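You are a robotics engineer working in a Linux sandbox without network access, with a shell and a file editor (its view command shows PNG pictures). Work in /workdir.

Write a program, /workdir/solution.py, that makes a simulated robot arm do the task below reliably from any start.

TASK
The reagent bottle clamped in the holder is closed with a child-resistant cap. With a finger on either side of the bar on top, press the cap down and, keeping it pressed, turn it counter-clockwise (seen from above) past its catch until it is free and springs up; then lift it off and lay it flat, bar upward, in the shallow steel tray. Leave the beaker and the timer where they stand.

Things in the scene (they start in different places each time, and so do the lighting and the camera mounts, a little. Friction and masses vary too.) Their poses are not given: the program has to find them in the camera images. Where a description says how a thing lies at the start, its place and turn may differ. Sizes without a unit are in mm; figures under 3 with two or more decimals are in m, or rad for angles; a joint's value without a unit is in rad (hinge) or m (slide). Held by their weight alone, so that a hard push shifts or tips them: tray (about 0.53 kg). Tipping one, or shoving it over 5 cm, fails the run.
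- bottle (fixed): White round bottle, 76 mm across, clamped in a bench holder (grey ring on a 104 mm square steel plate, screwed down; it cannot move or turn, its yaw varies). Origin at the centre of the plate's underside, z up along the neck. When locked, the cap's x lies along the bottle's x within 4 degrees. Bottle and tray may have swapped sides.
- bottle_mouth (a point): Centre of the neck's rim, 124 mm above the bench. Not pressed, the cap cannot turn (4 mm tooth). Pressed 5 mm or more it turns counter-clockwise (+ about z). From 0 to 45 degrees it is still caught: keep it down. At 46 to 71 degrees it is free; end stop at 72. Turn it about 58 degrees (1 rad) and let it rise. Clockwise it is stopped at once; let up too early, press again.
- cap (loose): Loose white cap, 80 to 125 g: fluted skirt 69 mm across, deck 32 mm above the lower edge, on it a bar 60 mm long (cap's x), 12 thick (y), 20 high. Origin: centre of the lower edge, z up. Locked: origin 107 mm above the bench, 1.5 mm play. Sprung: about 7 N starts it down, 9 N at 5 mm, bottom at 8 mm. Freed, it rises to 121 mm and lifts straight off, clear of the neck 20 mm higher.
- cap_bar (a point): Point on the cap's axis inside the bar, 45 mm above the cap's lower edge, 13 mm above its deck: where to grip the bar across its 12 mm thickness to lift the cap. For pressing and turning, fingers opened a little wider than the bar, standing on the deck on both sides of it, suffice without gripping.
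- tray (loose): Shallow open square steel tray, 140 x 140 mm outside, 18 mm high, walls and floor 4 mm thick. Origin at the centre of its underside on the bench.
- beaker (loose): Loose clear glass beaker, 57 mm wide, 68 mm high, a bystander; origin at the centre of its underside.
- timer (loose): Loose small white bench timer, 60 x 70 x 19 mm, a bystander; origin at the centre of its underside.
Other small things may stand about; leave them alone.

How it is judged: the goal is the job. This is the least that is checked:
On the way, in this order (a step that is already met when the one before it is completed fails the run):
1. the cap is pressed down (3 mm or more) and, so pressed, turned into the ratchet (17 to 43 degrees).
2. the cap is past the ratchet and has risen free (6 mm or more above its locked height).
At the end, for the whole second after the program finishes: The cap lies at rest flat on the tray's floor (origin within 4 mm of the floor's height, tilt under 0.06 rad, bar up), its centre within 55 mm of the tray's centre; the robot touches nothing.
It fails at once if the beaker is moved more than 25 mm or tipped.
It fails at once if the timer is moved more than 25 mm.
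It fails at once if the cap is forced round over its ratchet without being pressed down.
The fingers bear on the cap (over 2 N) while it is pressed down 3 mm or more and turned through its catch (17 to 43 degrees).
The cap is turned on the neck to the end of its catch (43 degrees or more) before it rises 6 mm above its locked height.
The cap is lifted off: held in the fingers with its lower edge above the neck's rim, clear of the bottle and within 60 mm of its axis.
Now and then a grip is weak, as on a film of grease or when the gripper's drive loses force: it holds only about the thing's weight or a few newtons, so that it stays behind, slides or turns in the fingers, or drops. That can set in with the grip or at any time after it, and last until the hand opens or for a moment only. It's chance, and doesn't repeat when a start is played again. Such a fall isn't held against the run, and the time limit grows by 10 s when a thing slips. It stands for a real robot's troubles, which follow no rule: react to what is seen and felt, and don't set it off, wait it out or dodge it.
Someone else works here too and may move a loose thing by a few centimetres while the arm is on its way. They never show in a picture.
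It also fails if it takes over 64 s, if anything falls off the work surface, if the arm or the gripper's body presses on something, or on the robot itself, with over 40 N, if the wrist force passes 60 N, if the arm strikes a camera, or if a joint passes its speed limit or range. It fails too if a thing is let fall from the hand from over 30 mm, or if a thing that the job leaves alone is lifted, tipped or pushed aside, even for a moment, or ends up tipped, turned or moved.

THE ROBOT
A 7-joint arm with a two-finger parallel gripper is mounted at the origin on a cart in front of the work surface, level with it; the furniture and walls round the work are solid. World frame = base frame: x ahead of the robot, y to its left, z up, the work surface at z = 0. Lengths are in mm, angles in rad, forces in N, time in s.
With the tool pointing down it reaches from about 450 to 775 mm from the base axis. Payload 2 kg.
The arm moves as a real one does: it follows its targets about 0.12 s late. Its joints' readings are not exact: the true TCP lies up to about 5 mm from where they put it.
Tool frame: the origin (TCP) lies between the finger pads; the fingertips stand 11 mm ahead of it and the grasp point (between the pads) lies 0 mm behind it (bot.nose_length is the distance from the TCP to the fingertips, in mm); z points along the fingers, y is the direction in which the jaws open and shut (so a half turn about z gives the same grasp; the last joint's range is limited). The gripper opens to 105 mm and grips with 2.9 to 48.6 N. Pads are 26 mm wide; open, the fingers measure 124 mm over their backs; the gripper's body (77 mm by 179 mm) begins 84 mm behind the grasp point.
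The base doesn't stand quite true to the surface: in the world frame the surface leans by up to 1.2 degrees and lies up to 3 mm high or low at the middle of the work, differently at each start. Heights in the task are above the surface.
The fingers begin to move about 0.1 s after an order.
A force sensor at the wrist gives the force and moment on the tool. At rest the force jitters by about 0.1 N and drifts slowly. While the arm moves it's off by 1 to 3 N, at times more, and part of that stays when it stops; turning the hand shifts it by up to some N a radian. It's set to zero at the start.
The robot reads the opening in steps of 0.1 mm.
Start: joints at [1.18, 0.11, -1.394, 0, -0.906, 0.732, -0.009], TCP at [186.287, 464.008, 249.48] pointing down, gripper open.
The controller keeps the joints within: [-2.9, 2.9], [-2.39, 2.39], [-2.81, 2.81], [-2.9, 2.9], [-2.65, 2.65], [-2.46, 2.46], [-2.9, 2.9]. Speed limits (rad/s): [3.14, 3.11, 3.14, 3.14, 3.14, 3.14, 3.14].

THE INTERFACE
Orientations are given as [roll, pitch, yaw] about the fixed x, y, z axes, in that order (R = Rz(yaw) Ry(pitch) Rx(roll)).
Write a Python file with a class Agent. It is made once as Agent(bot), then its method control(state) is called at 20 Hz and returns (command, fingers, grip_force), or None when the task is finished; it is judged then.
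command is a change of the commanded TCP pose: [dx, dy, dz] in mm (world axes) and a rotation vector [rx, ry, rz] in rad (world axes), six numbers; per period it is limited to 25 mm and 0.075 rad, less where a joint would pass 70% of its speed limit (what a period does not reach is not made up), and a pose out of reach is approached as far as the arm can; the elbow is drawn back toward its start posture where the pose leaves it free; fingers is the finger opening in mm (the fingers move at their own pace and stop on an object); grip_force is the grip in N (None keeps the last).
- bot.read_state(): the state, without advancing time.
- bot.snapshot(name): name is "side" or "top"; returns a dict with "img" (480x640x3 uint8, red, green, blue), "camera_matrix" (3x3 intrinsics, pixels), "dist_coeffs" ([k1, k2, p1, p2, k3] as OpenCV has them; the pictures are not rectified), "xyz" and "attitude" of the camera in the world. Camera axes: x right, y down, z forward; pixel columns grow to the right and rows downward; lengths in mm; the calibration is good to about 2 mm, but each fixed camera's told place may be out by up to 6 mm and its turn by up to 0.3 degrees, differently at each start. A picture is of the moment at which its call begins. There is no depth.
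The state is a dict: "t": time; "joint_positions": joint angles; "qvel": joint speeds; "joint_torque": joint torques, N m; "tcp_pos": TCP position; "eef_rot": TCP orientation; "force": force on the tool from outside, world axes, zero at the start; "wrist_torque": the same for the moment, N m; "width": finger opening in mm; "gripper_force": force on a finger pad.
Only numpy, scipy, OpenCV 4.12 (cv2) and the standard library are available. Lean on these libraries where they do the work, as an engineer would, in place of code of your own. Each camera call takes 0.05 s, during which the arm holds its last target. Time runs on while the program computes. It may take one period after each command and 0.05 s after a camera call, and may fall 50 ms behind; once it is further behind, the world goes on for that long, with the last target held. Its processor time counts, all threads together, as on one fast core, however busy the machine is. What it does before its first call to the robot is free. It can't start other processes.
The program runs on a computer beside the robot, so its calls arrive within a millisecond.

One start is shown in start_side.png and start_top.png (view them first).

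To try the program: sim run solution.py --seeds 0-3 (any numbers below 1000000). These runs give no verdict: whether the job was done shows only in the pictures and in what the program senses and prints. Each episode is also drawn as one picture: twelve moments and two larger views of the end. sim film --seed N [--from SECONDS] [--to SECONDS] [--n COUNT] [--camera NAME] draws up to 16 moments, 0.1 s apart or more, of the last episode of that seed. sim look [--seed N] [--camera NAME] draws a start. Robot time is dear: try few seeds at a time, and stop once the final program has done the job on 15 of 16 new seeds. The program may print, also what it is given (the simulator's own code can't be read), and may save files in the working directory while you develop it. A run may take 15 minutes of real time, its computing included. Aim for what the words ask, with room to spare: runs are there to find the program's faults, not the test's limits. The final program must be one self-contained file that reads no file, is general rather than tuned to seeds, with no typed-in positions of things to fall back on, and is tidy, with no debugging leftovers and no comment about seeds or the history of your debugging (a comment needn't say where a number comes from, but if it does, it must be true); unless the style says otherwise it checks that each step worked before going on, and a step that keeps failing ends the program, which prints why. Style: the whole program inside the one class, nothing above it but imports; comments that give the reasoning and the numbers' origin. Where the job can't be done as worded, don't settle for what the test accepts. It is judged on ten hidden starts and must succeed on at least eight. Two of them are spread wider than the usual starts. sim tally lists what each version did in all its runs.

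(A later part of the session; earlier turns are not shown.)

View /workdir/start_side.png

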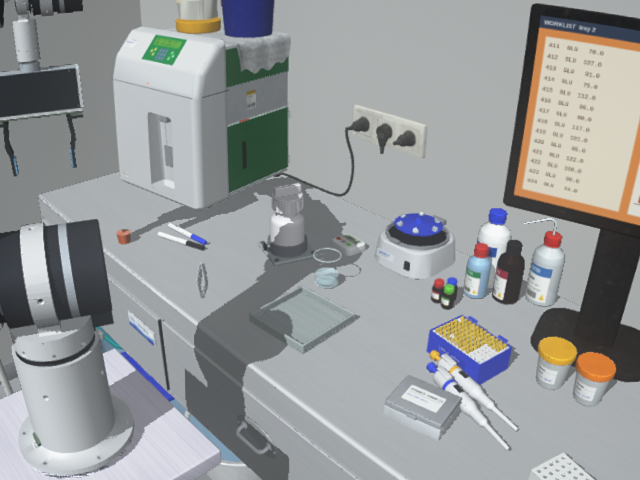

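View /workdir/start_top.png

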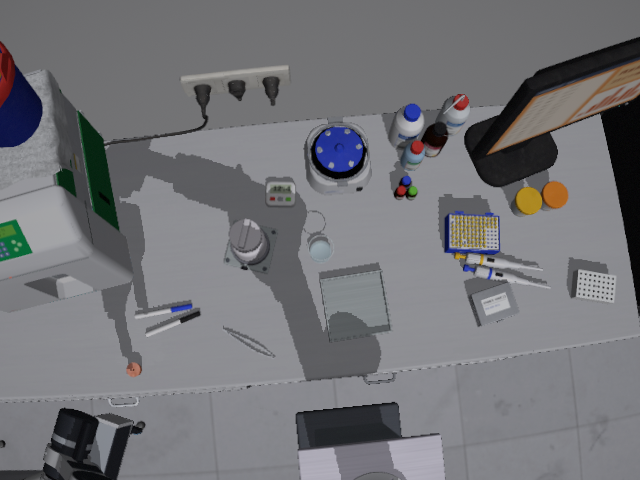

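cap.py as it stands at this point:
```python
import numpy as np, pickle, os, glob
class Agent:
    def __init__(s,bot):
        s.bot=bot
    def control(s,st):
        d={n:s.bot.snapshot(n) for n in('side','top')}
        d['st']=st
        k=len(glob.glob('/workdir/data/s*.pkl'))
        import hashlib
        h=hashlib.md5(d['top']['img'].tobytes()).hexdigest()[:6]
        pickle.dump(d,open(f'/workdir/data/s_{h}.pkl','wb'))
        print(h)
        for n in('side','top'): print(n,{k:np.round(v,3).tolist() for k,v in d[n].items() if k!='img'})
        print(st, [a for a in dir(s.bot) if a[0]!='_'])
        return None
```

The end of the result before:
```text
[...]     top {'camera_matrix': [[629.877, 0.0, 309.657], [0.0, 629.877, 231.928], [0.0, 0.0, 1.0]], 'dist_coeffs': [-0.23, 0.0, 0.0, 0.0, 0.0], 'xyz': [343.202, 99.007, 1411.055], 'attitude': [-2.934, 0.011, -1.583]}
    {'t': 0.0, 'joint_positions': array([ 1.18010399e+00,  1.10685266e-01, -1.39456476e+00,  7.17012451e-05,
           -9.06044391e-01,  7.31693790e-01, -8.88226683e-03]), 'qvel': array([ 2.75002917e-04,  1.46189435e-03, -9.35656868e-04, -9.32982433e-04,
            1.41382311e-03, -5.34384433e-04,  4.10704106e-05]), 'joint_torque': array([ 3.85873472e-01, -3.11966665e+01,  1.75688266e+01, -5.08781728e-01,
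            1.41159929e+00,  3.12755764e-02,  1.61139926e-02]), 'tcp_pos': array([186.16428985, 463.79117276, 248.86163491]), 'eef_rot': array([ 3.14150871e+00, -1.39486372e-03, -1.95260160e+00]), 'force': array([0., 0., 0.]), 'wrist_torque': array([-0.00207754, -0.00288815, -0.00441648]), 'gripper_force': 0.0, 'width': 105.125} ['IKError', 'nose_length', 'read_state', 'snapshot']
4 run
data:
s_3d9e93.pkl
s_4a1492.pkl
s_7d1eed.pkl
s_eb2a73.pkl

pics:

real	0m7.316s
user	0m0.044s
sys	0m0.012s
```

```bash
cd /workdir; rm data/*; sed -i "/for n in('side','top'): print/d;/print(st,/d" cap.py; sim run cap.py --seeds 0-19 > cap.log; python3 - <<'E'
import re,os
t=open('/workdir/cap.log').read()
for s,h in re.findall(r'seed (\d+):.*?printed:\s+(\w+)',t,re.S): os.rename(f'/workdir/data/s_{h}.pkl',f'/workdir/data/{s}.pkl')
import pickle,cv2,numpy as np
for n in('top','side'):
  for b in (0,1):
    ims=[pickle.load(open(f'/workdir/data/{s}.pkl','rb'))[n]['img'][:,:,::-1] for s in range(b*9,b*9+9)]
    cv2.imwrite(f'/workdir/m_{n}{b}.png',np.vstack([np.hstack(ims[i*3:i*3+3]) for i in range(3)]))
E
ls data
```

View /workdir/m_top0.png

View /workdir/m_side0.png

```text
0.pkl
1.pkl
10.pkl
11.pkl
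12.pkl
13.pkl
14.pkl
15.pkl
16.pkl
17.pkl
18.pkl
19.pkl
2.pkl
3.pkl
4.pkl
5.pkl
6.pkl
7.pkl
8.pkl
9.pkl
```

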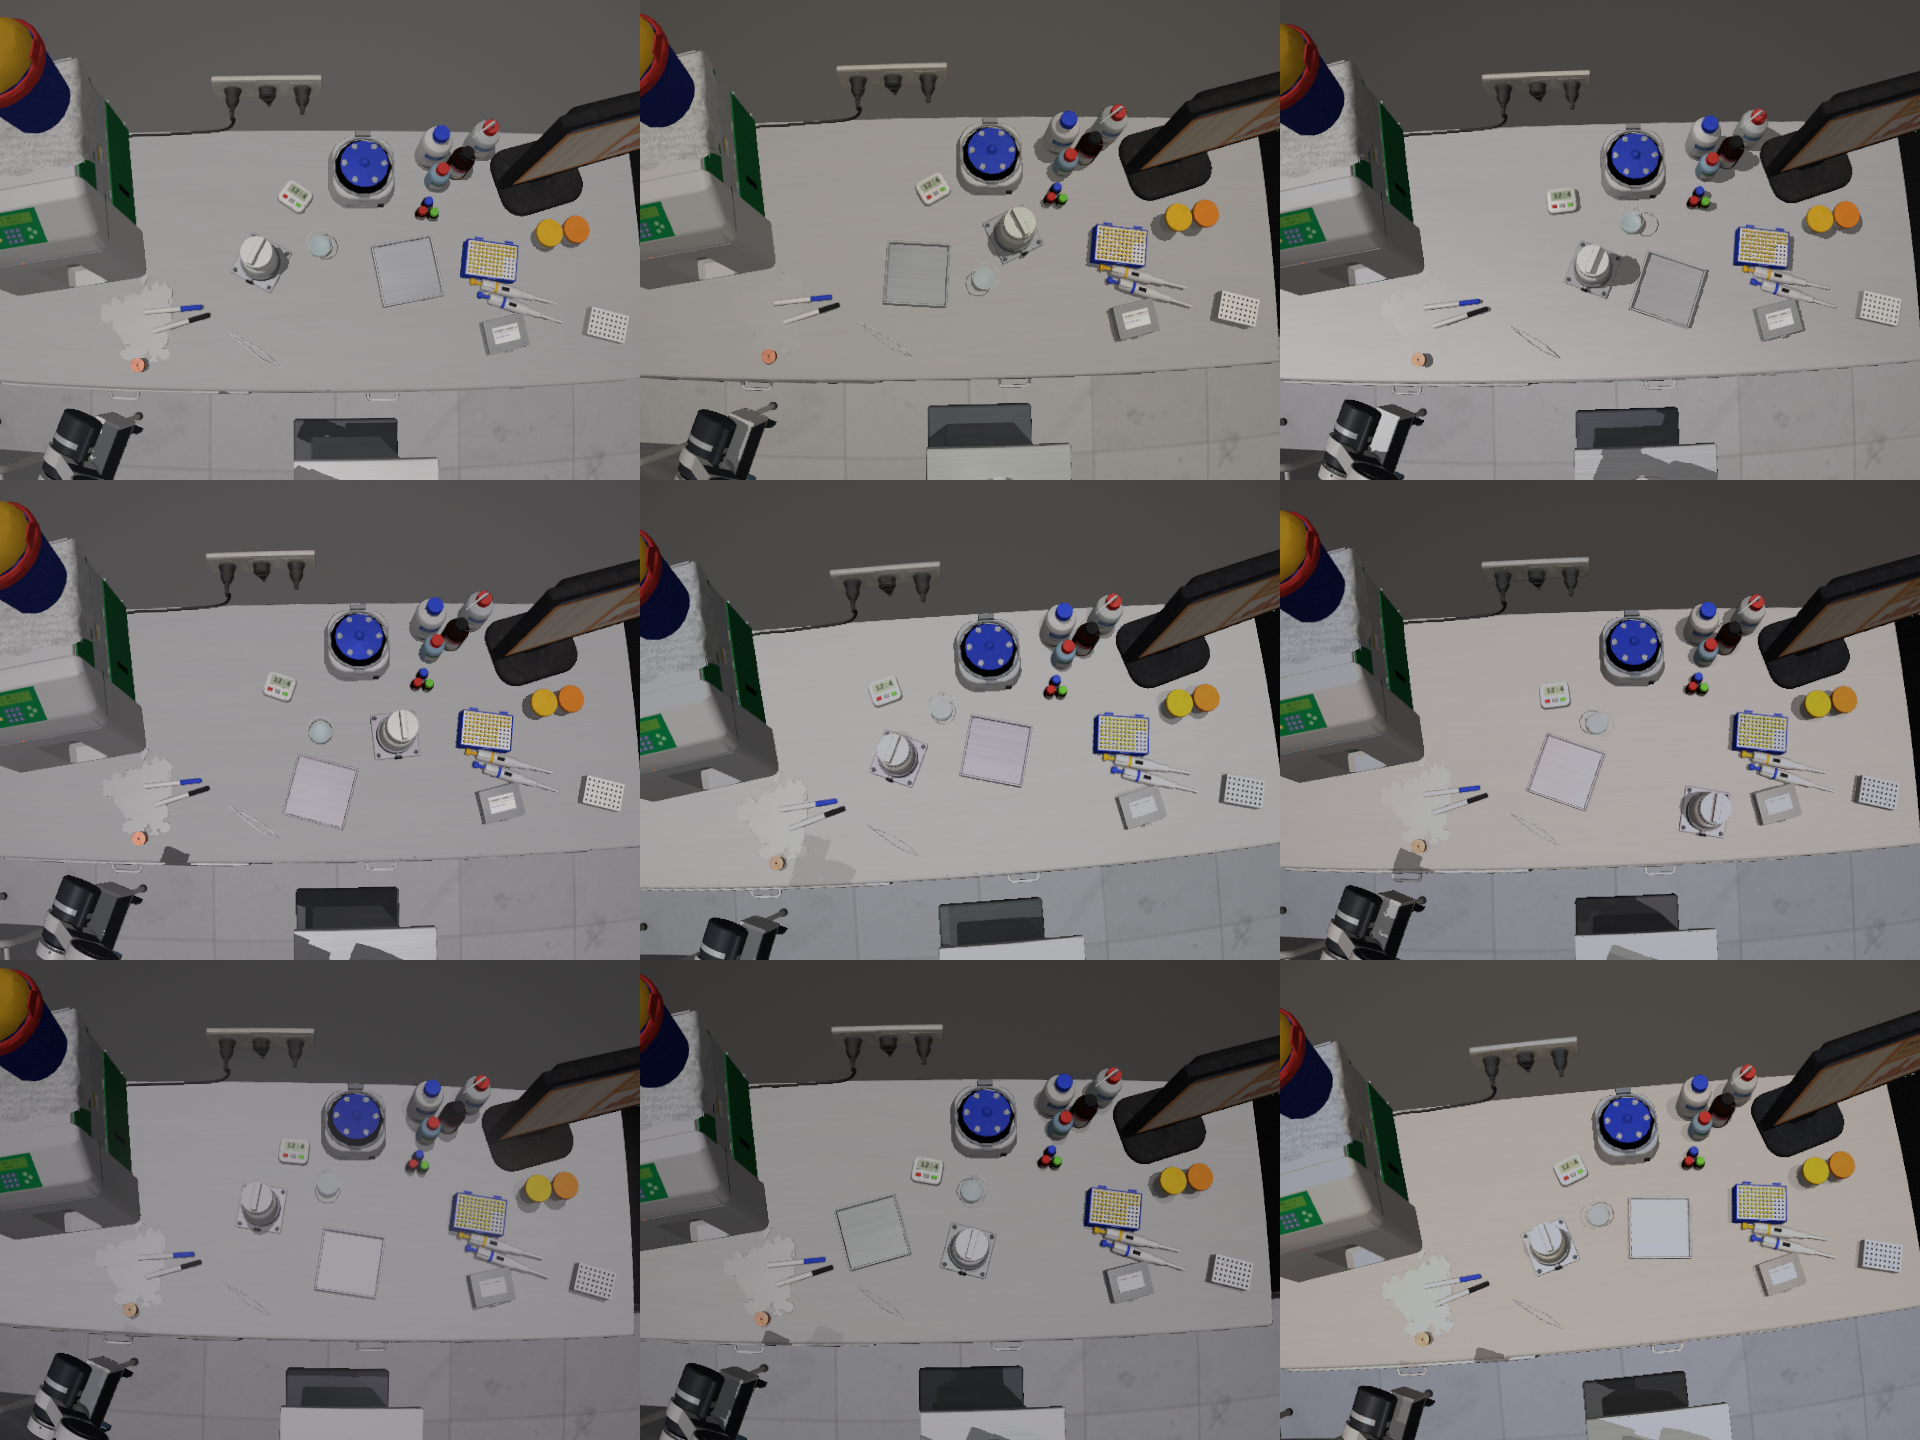

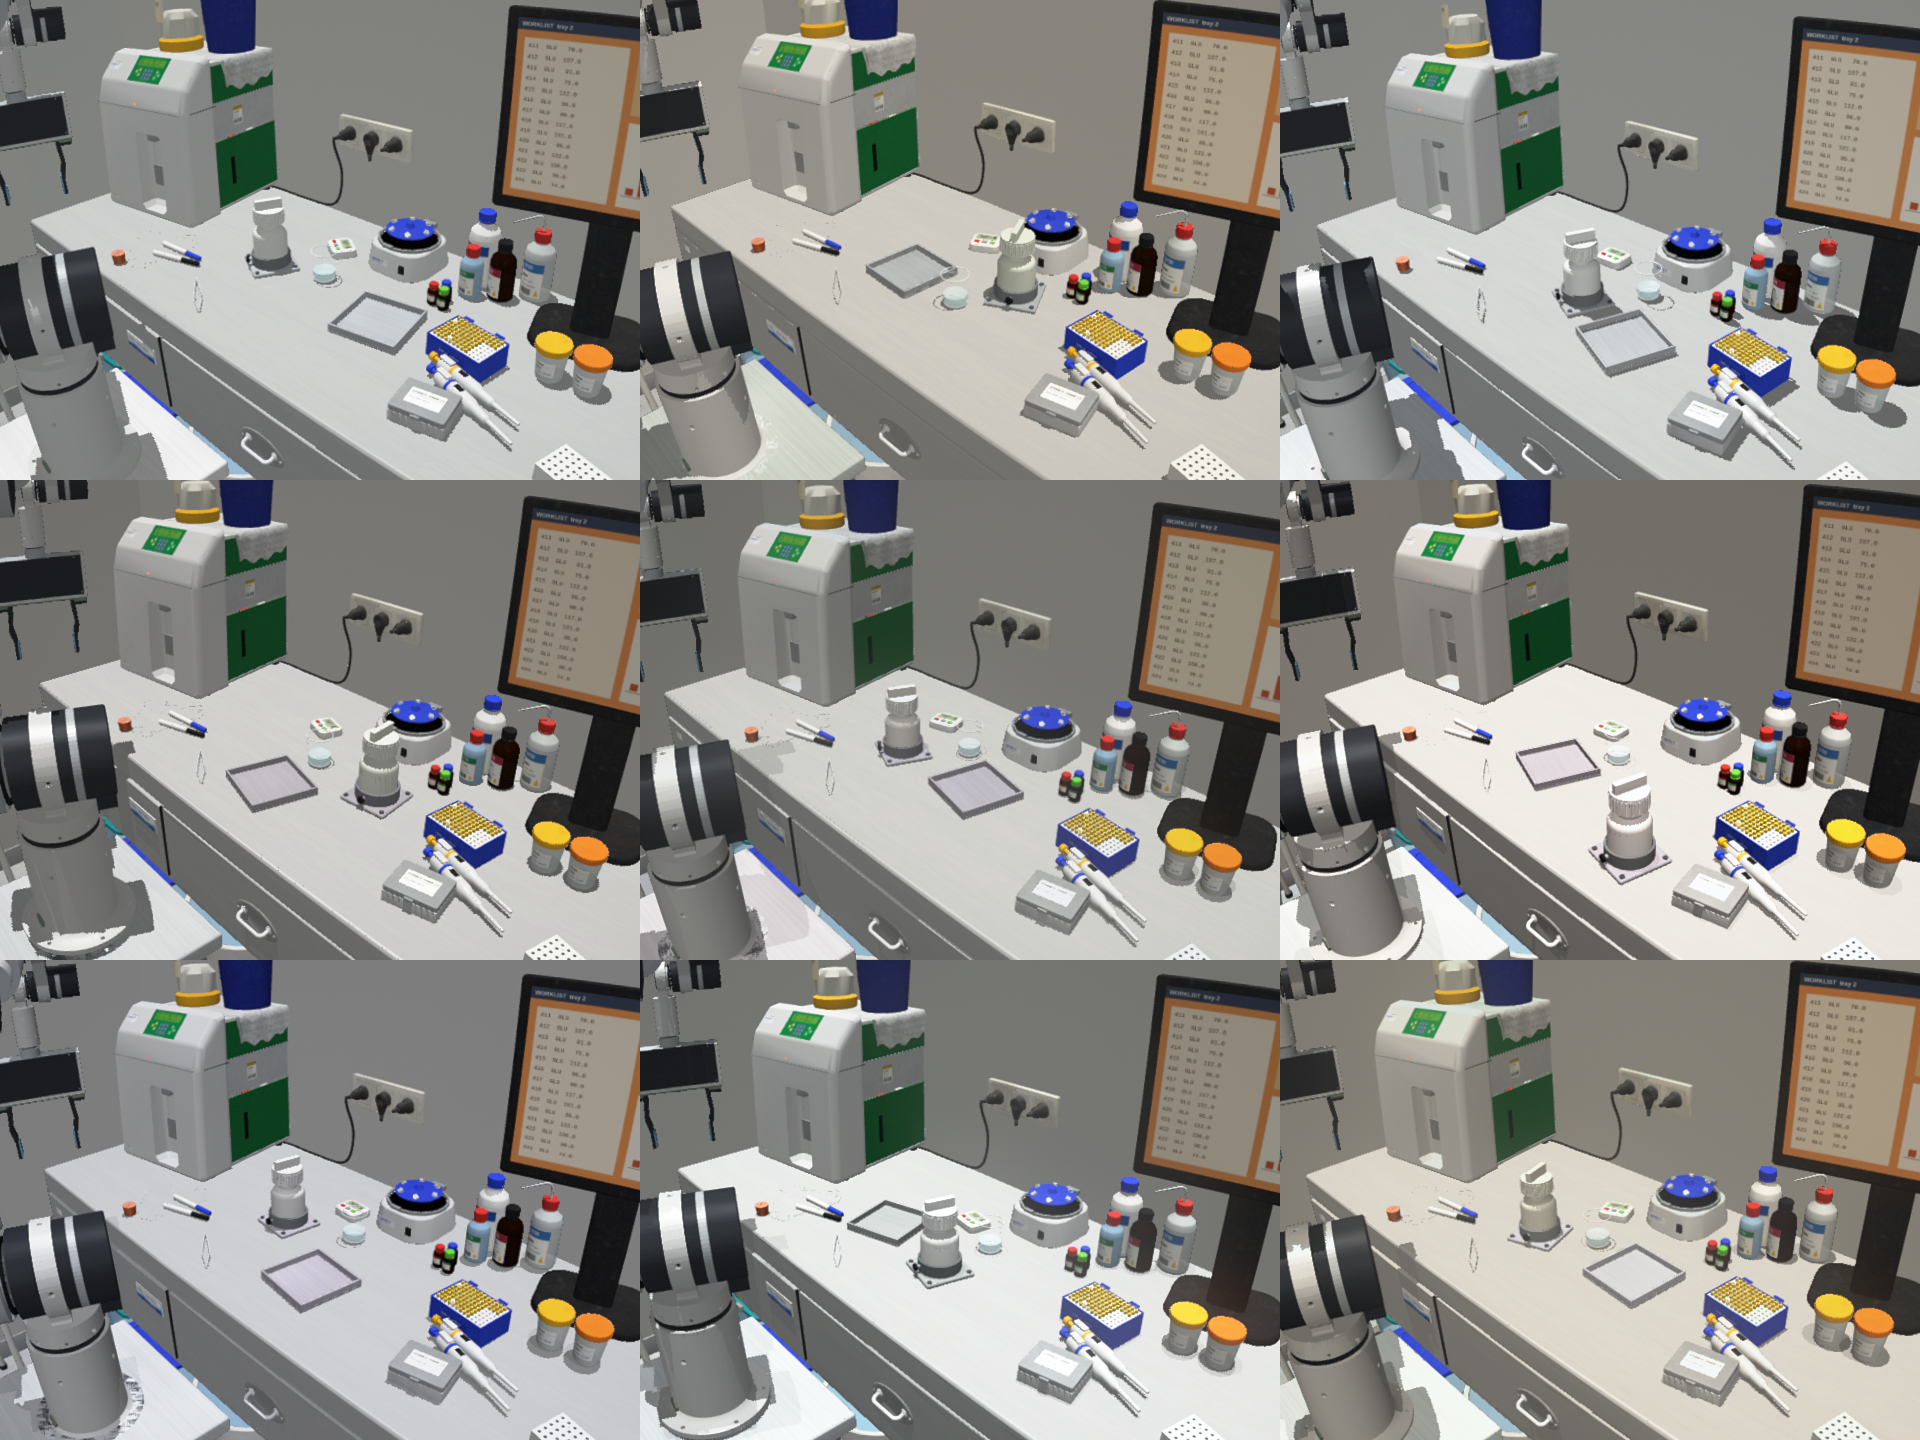

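```bash
cd /workdir; cat > z.py <<'E'
import pickle,cv2,numpy as np
T={0:((260,260),(270,240)),1:((375,232),(377,268)),2:((313,267),(302,275)),5:((427,330),(350,350)),6:((261,245),(288,237)),8:((270,282),(258,250))}
rows=[]
for n,i in(('top',0),('side',1)):
  r=[]
  for s,p in T.items():
    im=pickle.load(open(f'data/{s}.pkl','rb'))[n]['img'][:,:,::-1]
    x,y=p[i]; h=40 if i==0 else 60
    r.append(cv2.resize(im[y-h:y+h,x-h:x+h],(600,600),interpolation=cv2.INTER_CUBIC))
  rows+= [np.hstack(r[:3]),np.hstack(r[3:])]
cv2.imwrite('z0.png',np.vstack(rows[:2]));cv2.imwrite('z1.png',np.vstack(rows[2:]))
E
python3 z.py
```

View /workdir/z0.png

View /workdir/z1.png

View /workdir/m_top1.png

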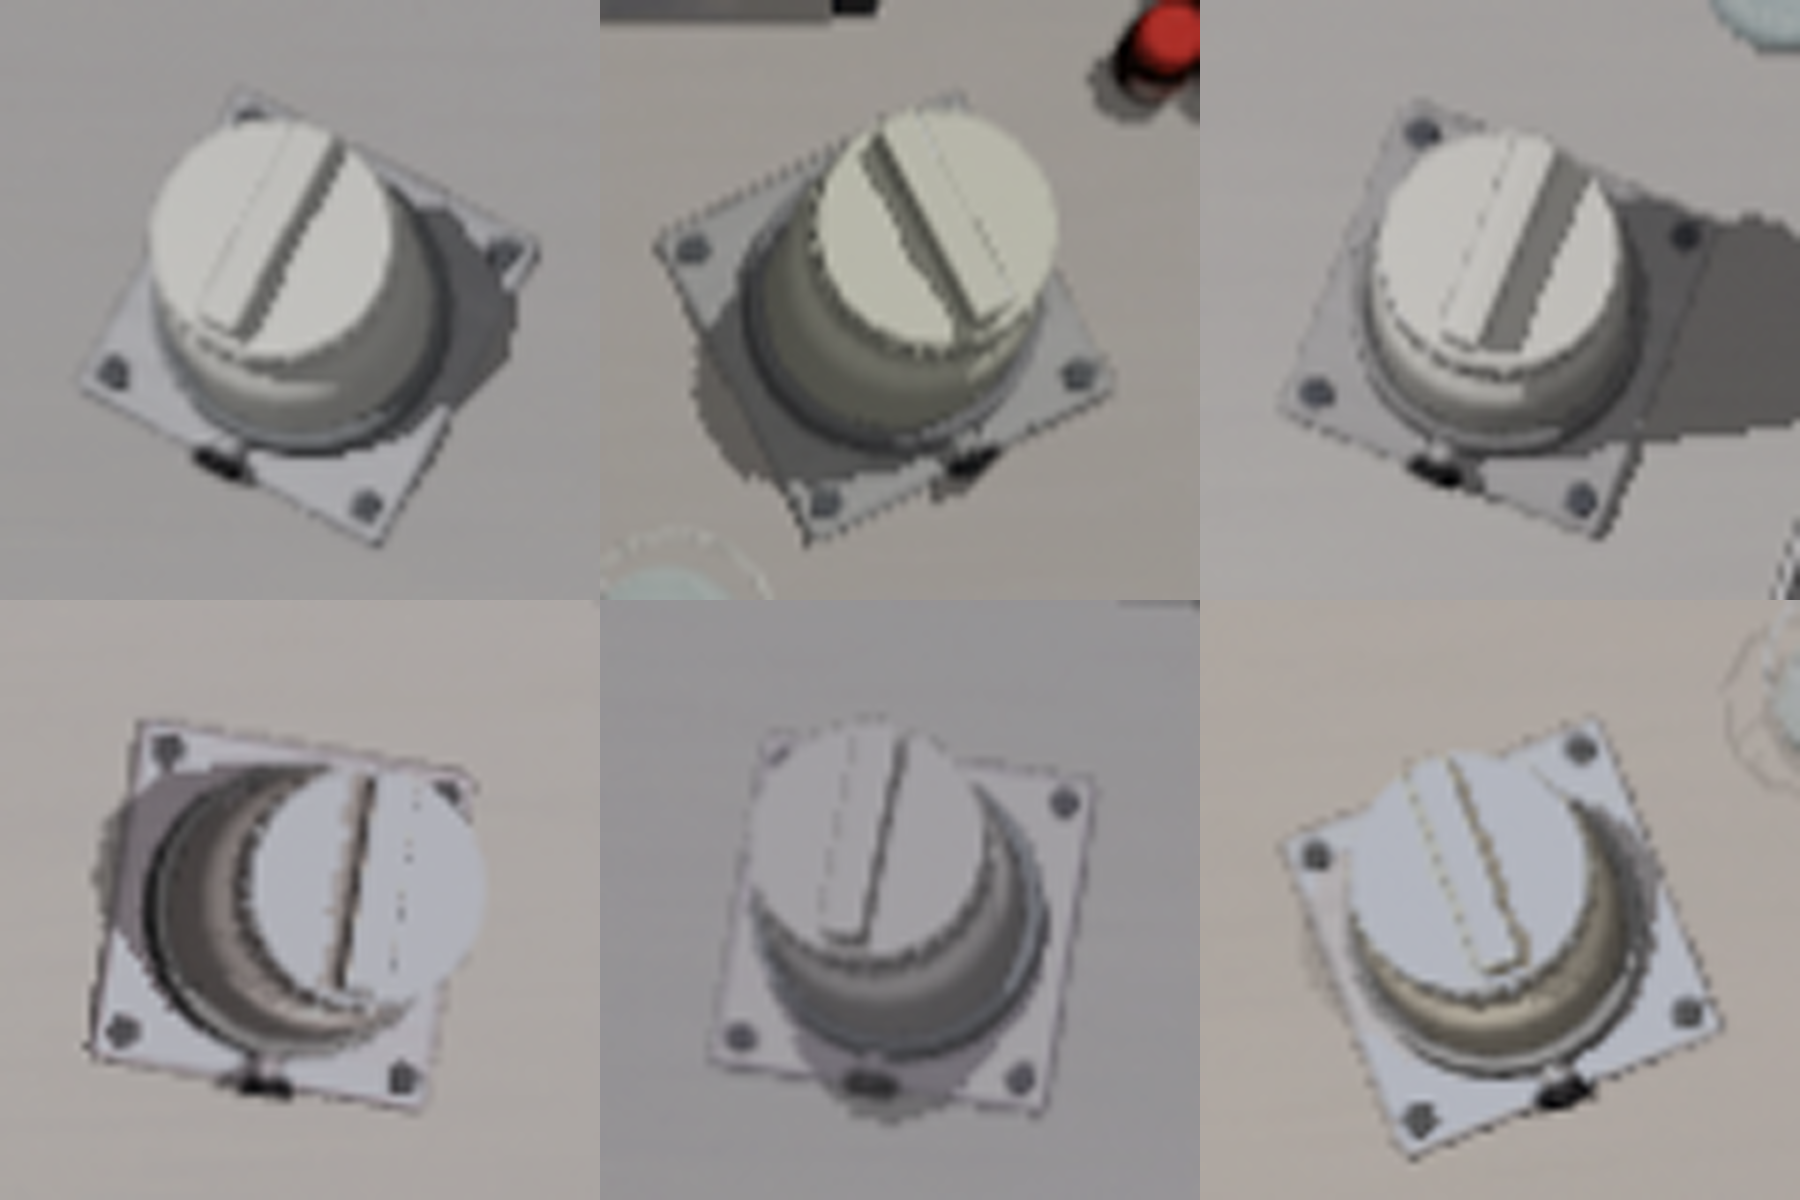

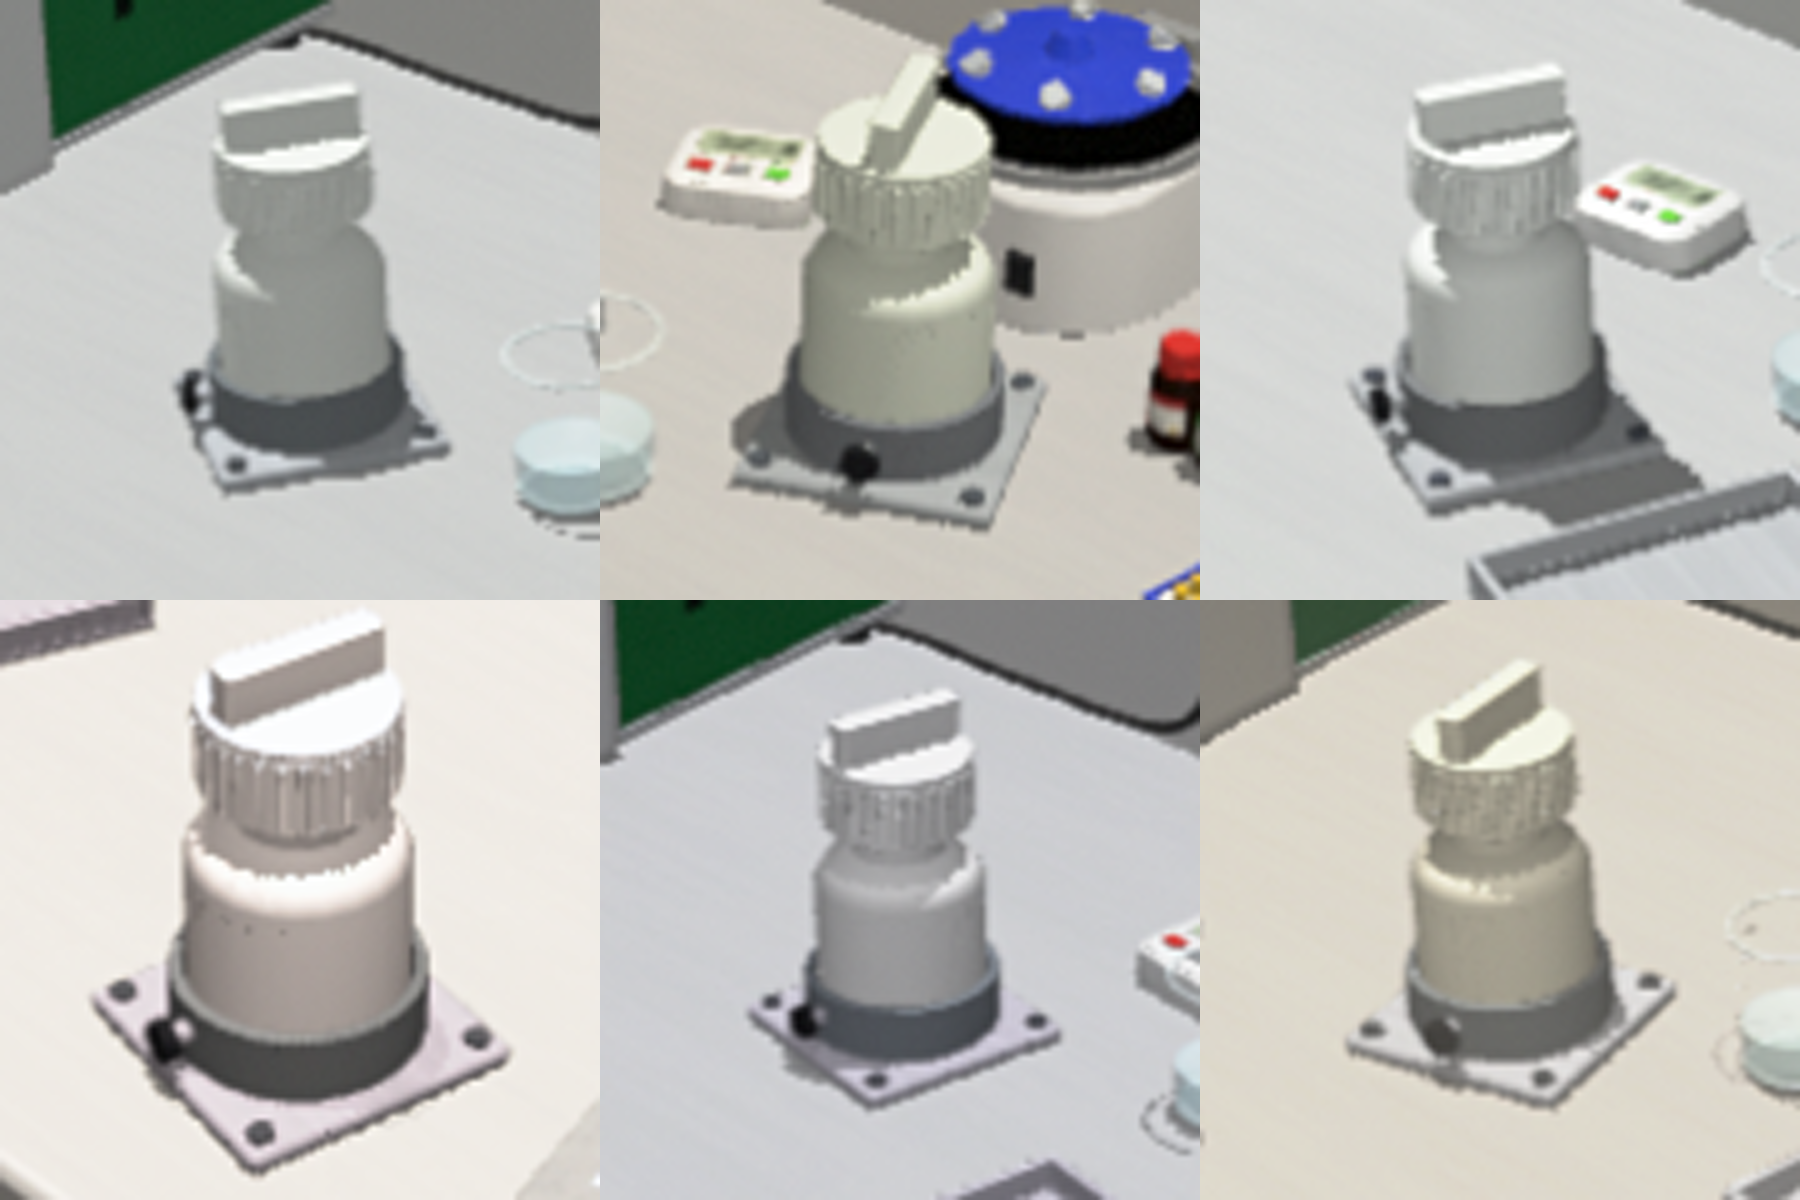

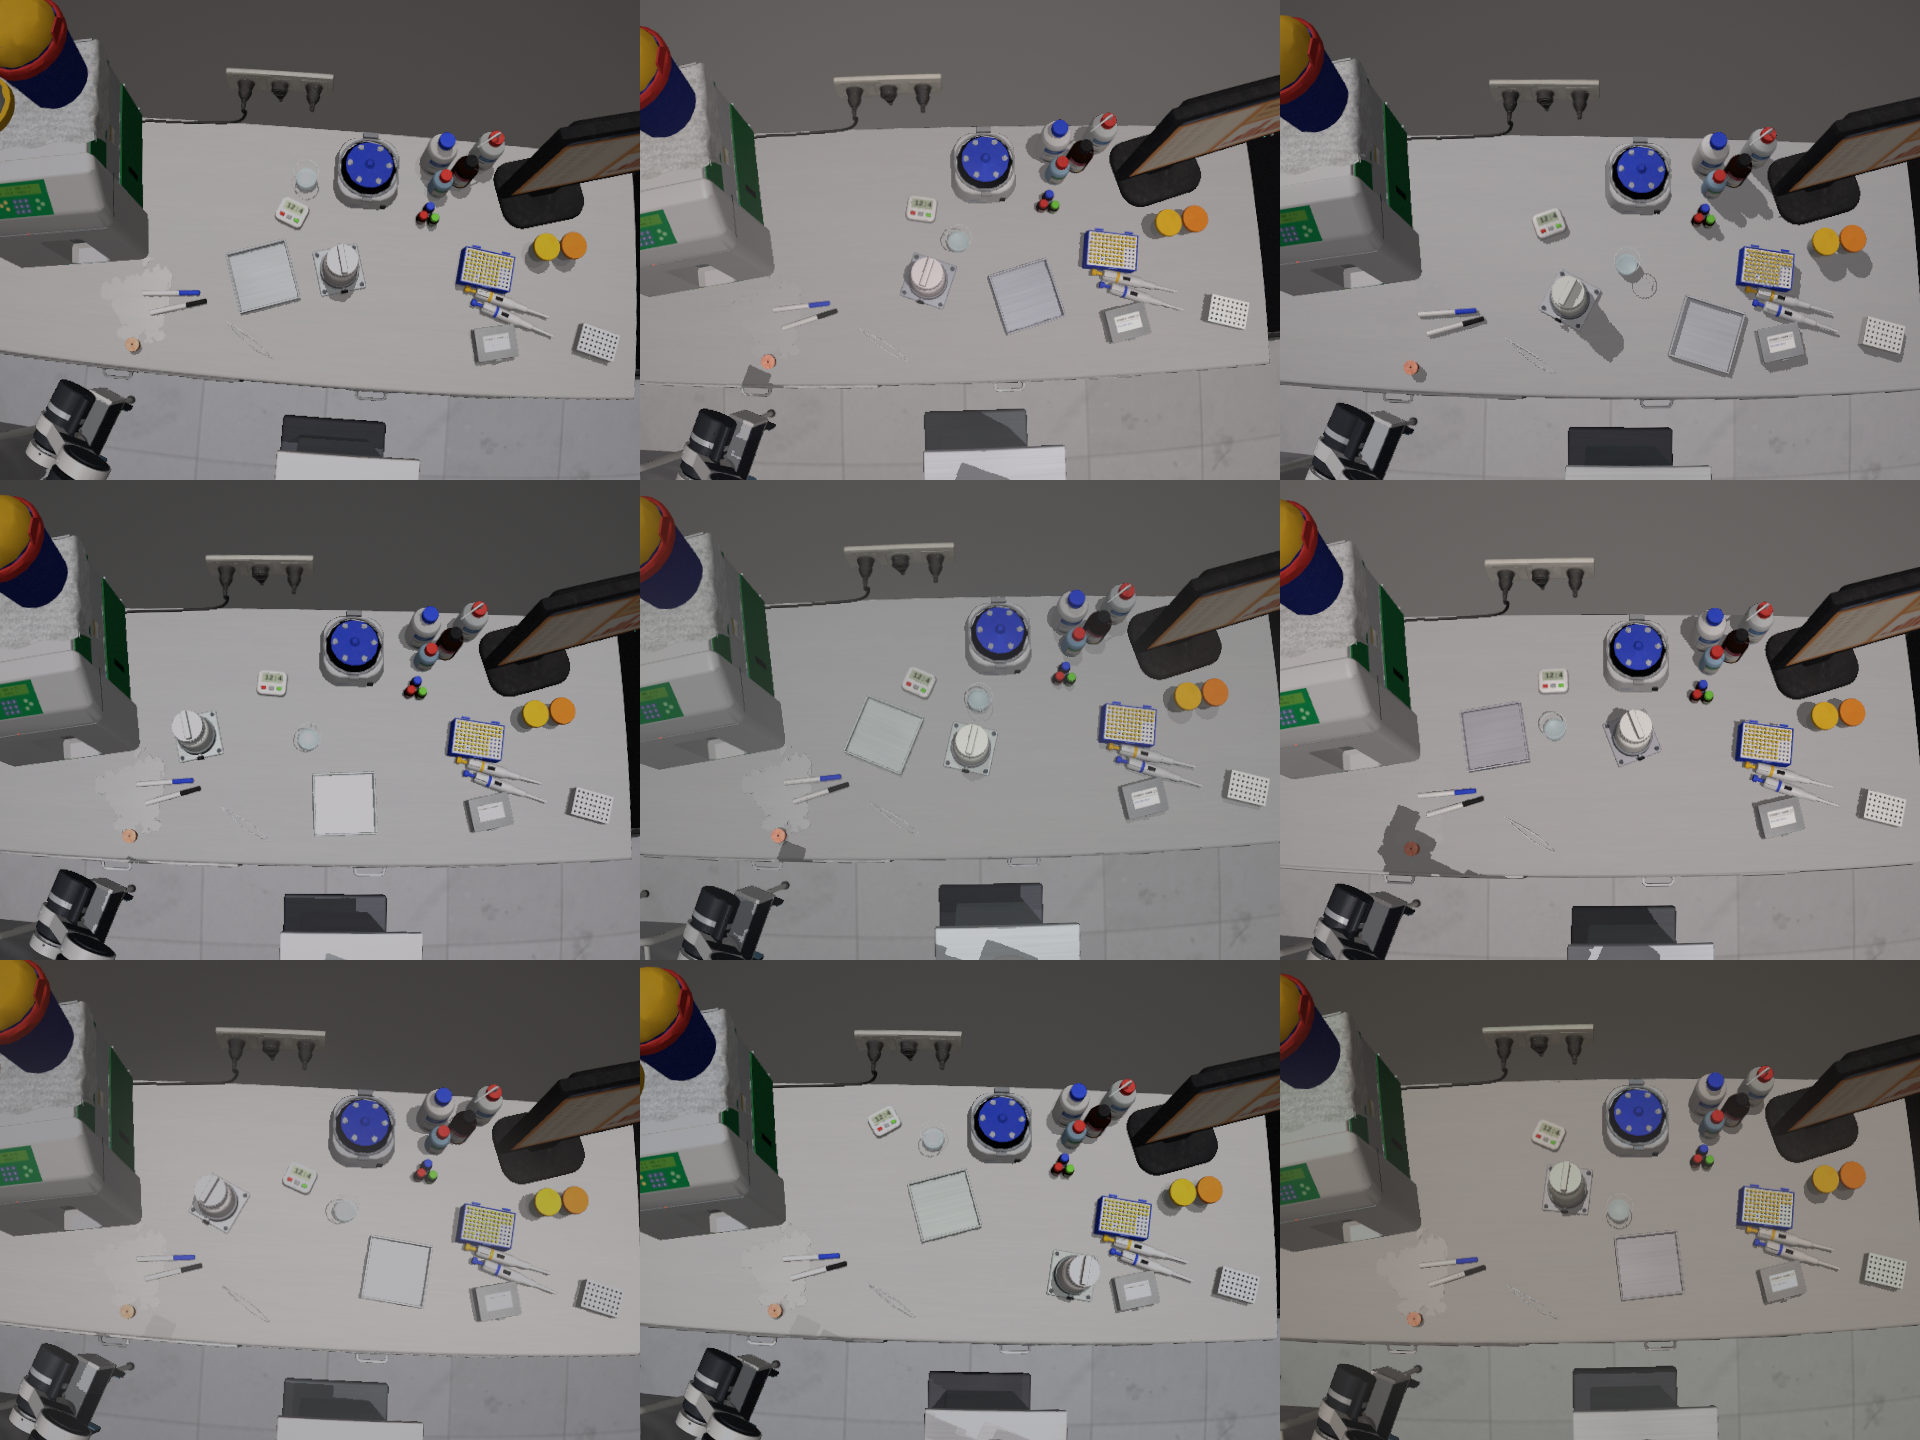

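```bash
cd /workdir; cat > o.py <<'E'
import pickle,cv2,numpy as np
from scipy.spatial.transform import Rotation as Rot
def proj(v,P):
    R=Rot.from_euler('xyz',v['attitude']).as_matrix().T
    return cv2.projectPoints(np.asarray(P,float).reshape(-1,3),cv2.Rodrigues(R)[0],-R@np.array(v['xyz']),np.array(v['camera_matrix']),np.array(v['dist_coeffs']))[0].reshape(-1,2)
def back(v,uv,z):
    n=cv2.undistortPoints(np.array([[uv]],float),np.array(v['camera_matrix']),np.array(v['dist_coeffs']))[0,0]
    d=Rot.from_euler('xyz',v['attitude']).apply([*n,1]);c=np.array(v['xyz'])
    return c+d*(z-c[2])/d[2]
if __name__=='__main__':
  d=pickle.load(open('data/5.pkl','rb'))
  f=lambda x,y:(427-40+(x+.5)/7.5-.5,330-40+(y-600+.5)/7.5-.5)
  for p in[(168,748),(122,1030),(401,1078),(138,720),(92,1055),(425,1110)]: print(back(d['top'],f(*p),6))
  print('knob',back(d['top'],f(257,1086),17),'deck',back(d['top'],f(370,885),139))
  g=lambda x,y:(350-60+(x+.5)/5-.5,350-60+(y-600+.5)/5-.5)
  S=[back(d['side'],g(*p),6) for p in[(122,990),(260,1133),(476,1037),(93,993),(258,1163),(510,1047)]]
  print(np.array(S)); c=(S[0]+S[2])/2; print(c)
  u=np.array(d['side']['xyz'])-c;u[2]=0;u/=np.linalg.norm(u)
  for r,z in[(43,6),(43,20),(43,25),(43,30),(38,30),(38,80),(34.5,107),(34.5,139),(0,159)]:
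    q=proj(d['side'],[c[0]+u[0]*r,c[1]+u[1]*r,z])[0]; print(r,z,(q-290+.5)*5+[0,600])
  w=np.array([-u[1],u[0],0])
  print((proj(d['side'],[c+w*43+[0,0,20],c-w*43+[0,0,20]])-290+.5)*5+[0,600])
  d=pickle.load(open('data/0.pkl','rb'))
  for n,p,z in[('analyzer front corner',(145,272),0),('an top',(112,215),350),('bench edge',(300,392),0),('wall',(300,130),0),('rack',(462,260),40),('centr',(360,205),0),('monitor',(495,180),0)]: print(n,back(d['top'],p,z))
E
python3 o.py
```

```text
[ 463.79907077 -109.89311723    6.        ]
[380.20448815 -91.15735481   6.        ]
[ 361.41960843 -174.33442841    6.        ]
[ 472.65926108 -101.33117403    6.        ]
[373.23107031 -81.77422329   6.        ]
[ 351.47077836 -181.02804582    6.        ]
knob [ 361.3349853  -129.02361648   17.        ] deck [ 412.75723352 -144.32792172  139.        ]
[[ 380.93451213  -89.55161246    6.        ]
 [ 361.27517974 -175.72867312    6.        ]
 [ 445.24536244 -193.74095475    6.        ]
 [ 372.92578528  -83.60987282    6.        ]
 [ 350.59886999 -185.47868675    6.        ]
 [ 449.04991002 -205.4406358     6.        ]]
[ 413.08993728 -141.6462836     6.        ]
43 6 [ 298.82761052 1097.05262521]
43 20 [ 298.25010711 1063.67486937]
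43 25 [ 298.04073695 1051.63461071]
43 30 [ 297.82970657 1039.5309207 ]
38 30 [ 297.65789987 1029.70040917]
38 80 [295.45371965 905.36830036]
34.5 107 [294.07100721 828.96318671]
34.5 139 [292.50429257 743.75793798]
0 159 [290.35751369 629.2031175 ]
[[425.25318284 964.81026884]
 [168.00486257 968.86001696]]
analyzer front corner [570.5287475  500.37448546   0.        ]
an top [621.85084992 468.37171369 350.        ]
bench edge [303.44979053 145.77217496   0.        ]
wall [908.44975076 144.73496715   0.        ]
rack [ 587.68987664 -214.52930403   40.        ]
centr [724.13456745   7.05505448   0.        ]
monitor [ 784.01473177 -315.06879761    0.        ]
```

```bash
cd /workdir; cat > vis.py <<'E'
import cv2
import numpy as np
from scipy.spatial.transform import Rotation


class Vis:
    @staticmethod
    def _project(view, pts):
        cam = Rotation.from_euler("xyz", view["attitude"]).as_matrix()
        p = (pts - np.asarray(view["xyz"])).astype(np.float32) @ cam.astype(np.float32)
        n = p[..., :2] / p[..., 2:]
        r2 = np.minimum((n * n).sum(-1, keepdims=True), 1.0)
        k1, k2, _, _, k3 = view["dist_coeffs"]
        n = n * (1 + r2 * (k1 + r2 * (k2 + r2 * k3)))
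        k = np.asarray(view["camera_matrix"])
        return (n * [k[0, 0], k[1, 1]] + k[:2, 2]).astype(np.float32)

    def _edges(self, view, xs, ys, z, blur):
        grid = np.stack(np.broadcast_arrays(xs[:, None], ys[None, :], z), -1)
        img = np.log(view["img"].astype(np.float32) + 10)
        flat = cv2.remap(img, self._project(view, grid), None, cv2.INTER_LINEAR, borderMode=cv2.BORDER_REPLICATE)
        step = xs[1] - xs[0]
        gx = cv2.Sobel(flat, -1, 0, 1, scale=1 / (8 * step))
        gy = cv2.Sobel(flat, -1, 1, 0, scale=1 / (8 * step))
        xx, yy, xy = (cv2.GaussianBlur(cv2.transform(a, np.full((1, 3), 1 / 3)), (0, 0), blur / step) for a in (gx * gx, gy * gy, gx * gy))
        return np.stack([xx - yy, 2 * xy]) / (xx + yy + self.FAINT ** 2)
    FAINT=0.012

    @staticmethod
    def _circle(r, z, n, foot=False, at=(0, 0)):
        a = np.arange(n) * 2 * np.pi / n
        return np.c_[at[0] + r * np.cos(a), at[1] + r * np.sin(a), np.full(n, z), a, np.full(n, foot)]

    @staticmethod
    def _box(hx, hy, z, gap, foot=False, inward=False):
        rows = []
        for k in range(4):
            a = k * np.pi / 2
            out, half = (hx, hy) if k % 2 == 0 else (hy, hx)
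            n = max(1, round(2 * half / gap))
            for s in ((np.arange(n) + .5) / n * 2 - 1) * half:
                rows.append([out * np.cos(a) - s * np.sin(a), out * np.sin(a) + s * np.cos(a), z, a + np.pi * inward, foot])
        return np.array(rows)

    def models(self):
        c, b = self._circle, self._box
        screws = [c(4, 6, 4, at=(i, j)) for i in (-43, 43) for j in (-43, 43)]
        self.holder = (np.vstack([b(52, 52, 6, 8), c(44, 6, 32, True), c(44, 30, 32, True), c(38, 30, 24, True), c(34, 139, 32), *screws]),
                       [(44, 6, 30), (38, 30, 88), (34, 107, 139)])
        self.bar = (np.vstack([b(30, 6, 52, 3), b(30, 6, 32, 3, True), c(34, 32, 32)]), [])
        self.cap = (np.vstack([b(30, 6, 52, 5), b(30, 6, 32, 5, True), c(34, 32, 32), c(34.5, 0, 32, True)]), [])
        self.tray = (np.vstack([b(68, 68, 18, 7), b(70, 70, 0, 7, True), b(66, 66, 4, 7, True, True)]), [])

    def _match(self, view, model, lo, hi, z, yaws, step, blur):
        pts, solids = model
        pad = int(np.hypot(pts[:, 0], pts[:, 1]).max() / step) + 2
        nx, ny = ((np.asarray(hi) - lo) / step).round().astype(int) + 1
        xs, ys = lo[0] + step * np.arange(-pad, nx + pad), lo[1] + step * np.arange(-pad, ny + pad)
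        maps = {h: self._edges(view, xs, ys, z + h, blur) for h in set(pts[:, 2])}
        ray = np.asarray(view["xyz"]) - [*(np.add(lo, hi) / 2), z + pts[:, 2].mean()]
        ray = ray[:2] / ray[2]
        score = np.zeros((len(yaws), nx, ny), np.float32)
        for out, yaw in zip(score, yaws):
            c, s = np.cos(yaw), np.sin(yaw)
            xy, normal = pts[:, :2] @ [[c, s], [-s, c]], pts[:, 3] + yaw
            seen = (pts[:, 4] == 0) | (np.cos(normal) * ray[0] + np.sin(normal) * ray[1] > 0)
            for r, z0, z1 in solids:
                rise = np.clip(-(xy @ ray) / (ray @ ray), np.maximum(z0 - pts[:, 2], 0), z1 - pts[:, 2])
                seen &= (pts[:, 2] >= z1) | (np.hypot(*(xy + rise[:, None] * ray).T) > r - .5)
            for (i, j), h, a in zip((xy[seen] / step).round().astype(int) + pad, pts[seen, 2], normal[seen]):
                e = maps[h][:, i:i + nx, j:j + ny]
                out += cv2.addWeighted(e[0], np.cos(2 * a), e[1], np.sin(2 * a), 0)
            out /= seen.sum()
        return score

    def _search(self, views, model, lo, hi, z, yaws):
        step=3.
        total = 0
        for v in views:
            sc = self._match(v, model, lo, hi, z, yaws, step, 2.5)
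            total = total + np.array([cv2.dilate(s, np.ones((5, 5))) for s in sc]) / len(views)
        k, i, j = np.unravel_index(total.argmax(), total.shape)
        best=total.max(0); b=best[i,j]; best[max(i-12,0):i+13,max(j-12,0):j+13]=0
        self.second=best.max()
        return np.array([lo[0] + step * i, lo[1] + step * j]), yaws[k], b

    def _refine(self, view, model, xy, z, yaw, reach=18, swing=6):
        yaws = yaw + np.radians(np.arange(-swing, swing + 1))
        sc = self._match(view, model, xy - reach, xy + reach, z, yaws, 1., 1.5)
        k, i, j = np.unravel_index(sc.argmax(), sc.shape)
        return xy - reach + [i, j], yaws[k], sc.max()
E
cat > tv.py <<'E'
import pickle,time,sys,cv2,numpy as np
from vis import Vis
cv2.setNumThreads(1)
V=Vis();V.models();V.FAINT=float(sys.argv[1])
tiles=[]
for s in range(20):
    d=pickle.load(open(f'data/{s}.pkl','rb'));vs=[d['top'],d['side']]
    t=time.process_time();L=f'{s:2d}'
    ims=[cv2.resize(v['img'][:,:,::-1],None,fx=3,fy=3,interpolation=cv2.INTER_CUBIC) for v in vs];cs=[]
    for m,yaws in((V.holder,np.radians(np.arange(-45,45,6))),(V.tray,np.radians(np.arange(-45,45,5)))):
        xy,yaw,sc=V._search(vs,m,(330,-380),(840,450),0,yaws)
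        L+=f' | {sc:.2f}/{V.second:.2f}'
        r=[V._refine(v,m,xy,0,yaw) for v in vs]
        L+=f' {r[0][0]} d{r[1][0]-r[0][0]} yaw {np.degrees(r[0][1]):.0f} {np.degrees(r[1][1]):.0f} s {r[0][2]:.2f} {r[1][2]:.2f}'
        if m is V.holder:
            b=[V._refine(v,V.bar,q[0],107,q[1],5,10) for v,q in zip(vs,r)]
            L+=' bar '+' '.join(f'{q[0]-p[0]}{np.degrees(q[1]):.0f} {q[2]:.2f}' for q,p in zip(b,r))
    print(L,f'{time.process_time()-t:.2f}s')
E
OMP_NUM_THREADS=1 python3 tv.py 0.012
```

```text
 0 | 0.55/0.29 [594. 232.] d[-7.  4.] yaw -29 -29 s 0.67 0.61 bar [-1.  0.]-22 0.68 [-2. -4.]-28 0.63 | 0.78/0.34 [569. -93.] d[-11.  -6.] yaw 10 10 s 0.79 0.83 0.52s
 1 | 0.52/0.30 [619. -36.] d[  4. -14.] yaw 26 25 s 0.60 0.64 bar [ 1. -1.]25 0.62 [-2. -2.]25 0.63 | 0.76/0.39 [531. 183.] d[  2. -18.] yaw -6 -5 s 0.82 0.77 0.52s
 2 | 0.55/0.31 [557. 107.] d[ 3. 10.] yaw -24 -24 s 0.62 0.61 bar [-1. -1.]-24 0.67 [-3. -4.]-22 0.60 | 0.82/0.37 [503. -62.] d[-1.  3.] yaw -20 -21 s 0.79 0.82 0.49s
 3 | 0.56/0.31 [582. -81.] d[-5. -2.] yaw 4 6 s 0.68 0.58 bar [-3. -2.]3 0.70 [-5. -4.]3 0.66 | 0.71/0.37 [454.  88.] d[-4. -6.] yaw -16 -16 s 0.59 0.86 0.46s
 4 | 0.56/0.29 [568. 223.] d[ 6. -1.] yaw -24 -26 s 0.65 0.67 bar [4. 1.]-26 0.58 [ 0. -1.]-28 0.61 | 0.79/0.36 [568.   5.] d[ 4. -3.] yaw -15 -15 s 0.77 0.86 0.48s
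 5 | 0.51/0.32 [ 414. -141.] d[-2. -4.] yaw -11 -13 s 0.64 0.68 bar [-3.  0.]-14 0.57 [-2. -4.]-14 0.61 | 0.78/0.40 [512. 164.] d[4. 7.] yaw -20 -21 s 0.71 0.83 0.47s
 6 | 0.49/0.30 [597. 212.] d[14. 15.] yaw -8 -9 s 0.62 0.62 bar [0. 1.]-4 0.62 [ 1. -1.]-11 0.57 | 0.74/0.37 [475.  10.] d[ 9. 10.] yaw -8 -9 s 0.79 0.85 0.48s
 7 | 0.61/0.31 [504.  47.] d[-5.  4.] yaw -16 -16 s 0.72 0.63 bar [-2.  0.]-14 0.65 [-2. -4.]-16 0.58 | 0.77/0.36 [548. 256.] d[-5. 10.] yaw 15 15 s 0.76 0.76 0.47s
 8 | 0.52/0.29 [539. 200.] d[ 1. -5.] yaw 17 16 s 0.62 0.61 bar [ 1. -2.]15 0.60 [-2. -4.]16 0.63 | 0.81/0.36 [556. -50.] d[-1. -9.] yaw -6 -6 s 0.91 0.85 0.49s
 9 | 0.50/0.32 [571.  54.] d[-12.   5.] yaw 15 16 s 0.61 0.59 bar [2. 4.]14 0.65 [-2. -4.]14 0.56 | 0.73/0.34 [545. 223.] d[-20.   1.] yaw 20 19 s 0.64 0.82 0.46s
10 | 0.56/0.27 [535. 142.] d[ 4. 11.] yaw -20 -21 s 0.69 0.60 bar [-1. -3.]-22 0.74 [ 0. -3.]-22 0.57 | 0.73/0.35 [497. -79.] d[-5.  4.] yaw 15 15 s 0.66 0.82 0.48s
11 | 0.52/0.29 [506. 155.] d[14. 10.] yaw -28 -27 s 0.63 0.59 bar [-2.  4.]-24 0.64 [-4. -3.]-26 0.54 | 0.76/0.35 [ 433. -148.] d[7. 5.] yaw -17 -16 s 0.82 0.71 0.47s
12 | 0.54/0.31 [588. 363.] d[-9.  0.] yaw 15 14 s 0.64 0.64 bar [-1.  1.]14 0.64 [-5. -5.]15 0.72 | 0.76/0.35 [440.  25.] d[-8. -3.] yaw 3 3 s 0.83 0.88 0.48s
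13 | 0.59/0.28 [550.  74.] d[-4.  1.] yaw -14 -14 s 0.72 0.65 bar [-1. -1.]-14 0.75 [-1. -3.]-16 0.66 | 0.71/0.37 [583. 268.] d[-8. -1.] yaw -23 -24 s 0.79 0.75 0.46s
14 | 0.57/0.30 [606.  24.] d[-3. -7.] yaw 21 22 s 0.63 0.62 bar [-2.  1.]22 0.67 [-3. -2.]22 0.67 | 0.73/0.38 [605. 329.] d[ -7. -12.] yaw 10 10 s 0.80 0.72 0.48s
15 | 0.52/0.29 [613. 323.] d[-5. -8.] yaw -26 -27 s 0.63 0.67 bar [ 0. -2.]-27 0.58 [-3. -3.]-28 0.63 | 0.79/0.39 [477. -80.] d[-11. -13.] yaw -7 -7 s 0.86 0.87 0.46s
16 | 0.51/0.30 [ 452. -171.] d[13. 10.] yaw -9 -8 s 0.64 0.67 bar [2. 2.]-8 0.63 [0. 1.]-10 0.66 | 0.81/0.37 [604. 127.] d[9. 2.] yaw 16 17 s 0.81 0.85 0.55s
17 | 0.48/0.29 [635. 165.] d[ 4. -4.] yaw -8 -10 s 0.67 0.49 bar [ 0. -2.]-8 0.69 [-5. -5.]-8 0.50 | 0.79/0.37 [460.  -9.] d[ -2. -14.] yaw 5 5 s 0.81 0.85 0.46s
18 | 0.56/0.31 [ 490. -107.] d[-2.  1.] yaw -23 -25 s 0.63 0.68 bar [-3.  0.]-23 0.70 [-3. -2.]-22 0.68 | 0.81/0.38 [548. 259.] d[-1.  4.] yaw 3 4 s 0.88 0.81 0.50s
19 | 0.57/0.30 [580. -50.] d[-2. -7.] yaw -26 -26 s 0.66 0.67 bar [-1. -2.]-26 0.67 [-5. -4.]-25 0.59 | 0.74/0.37 [634. 238.] d[-2. -4.] yaw 2 2 s 0.86 0.77 0.49s
```

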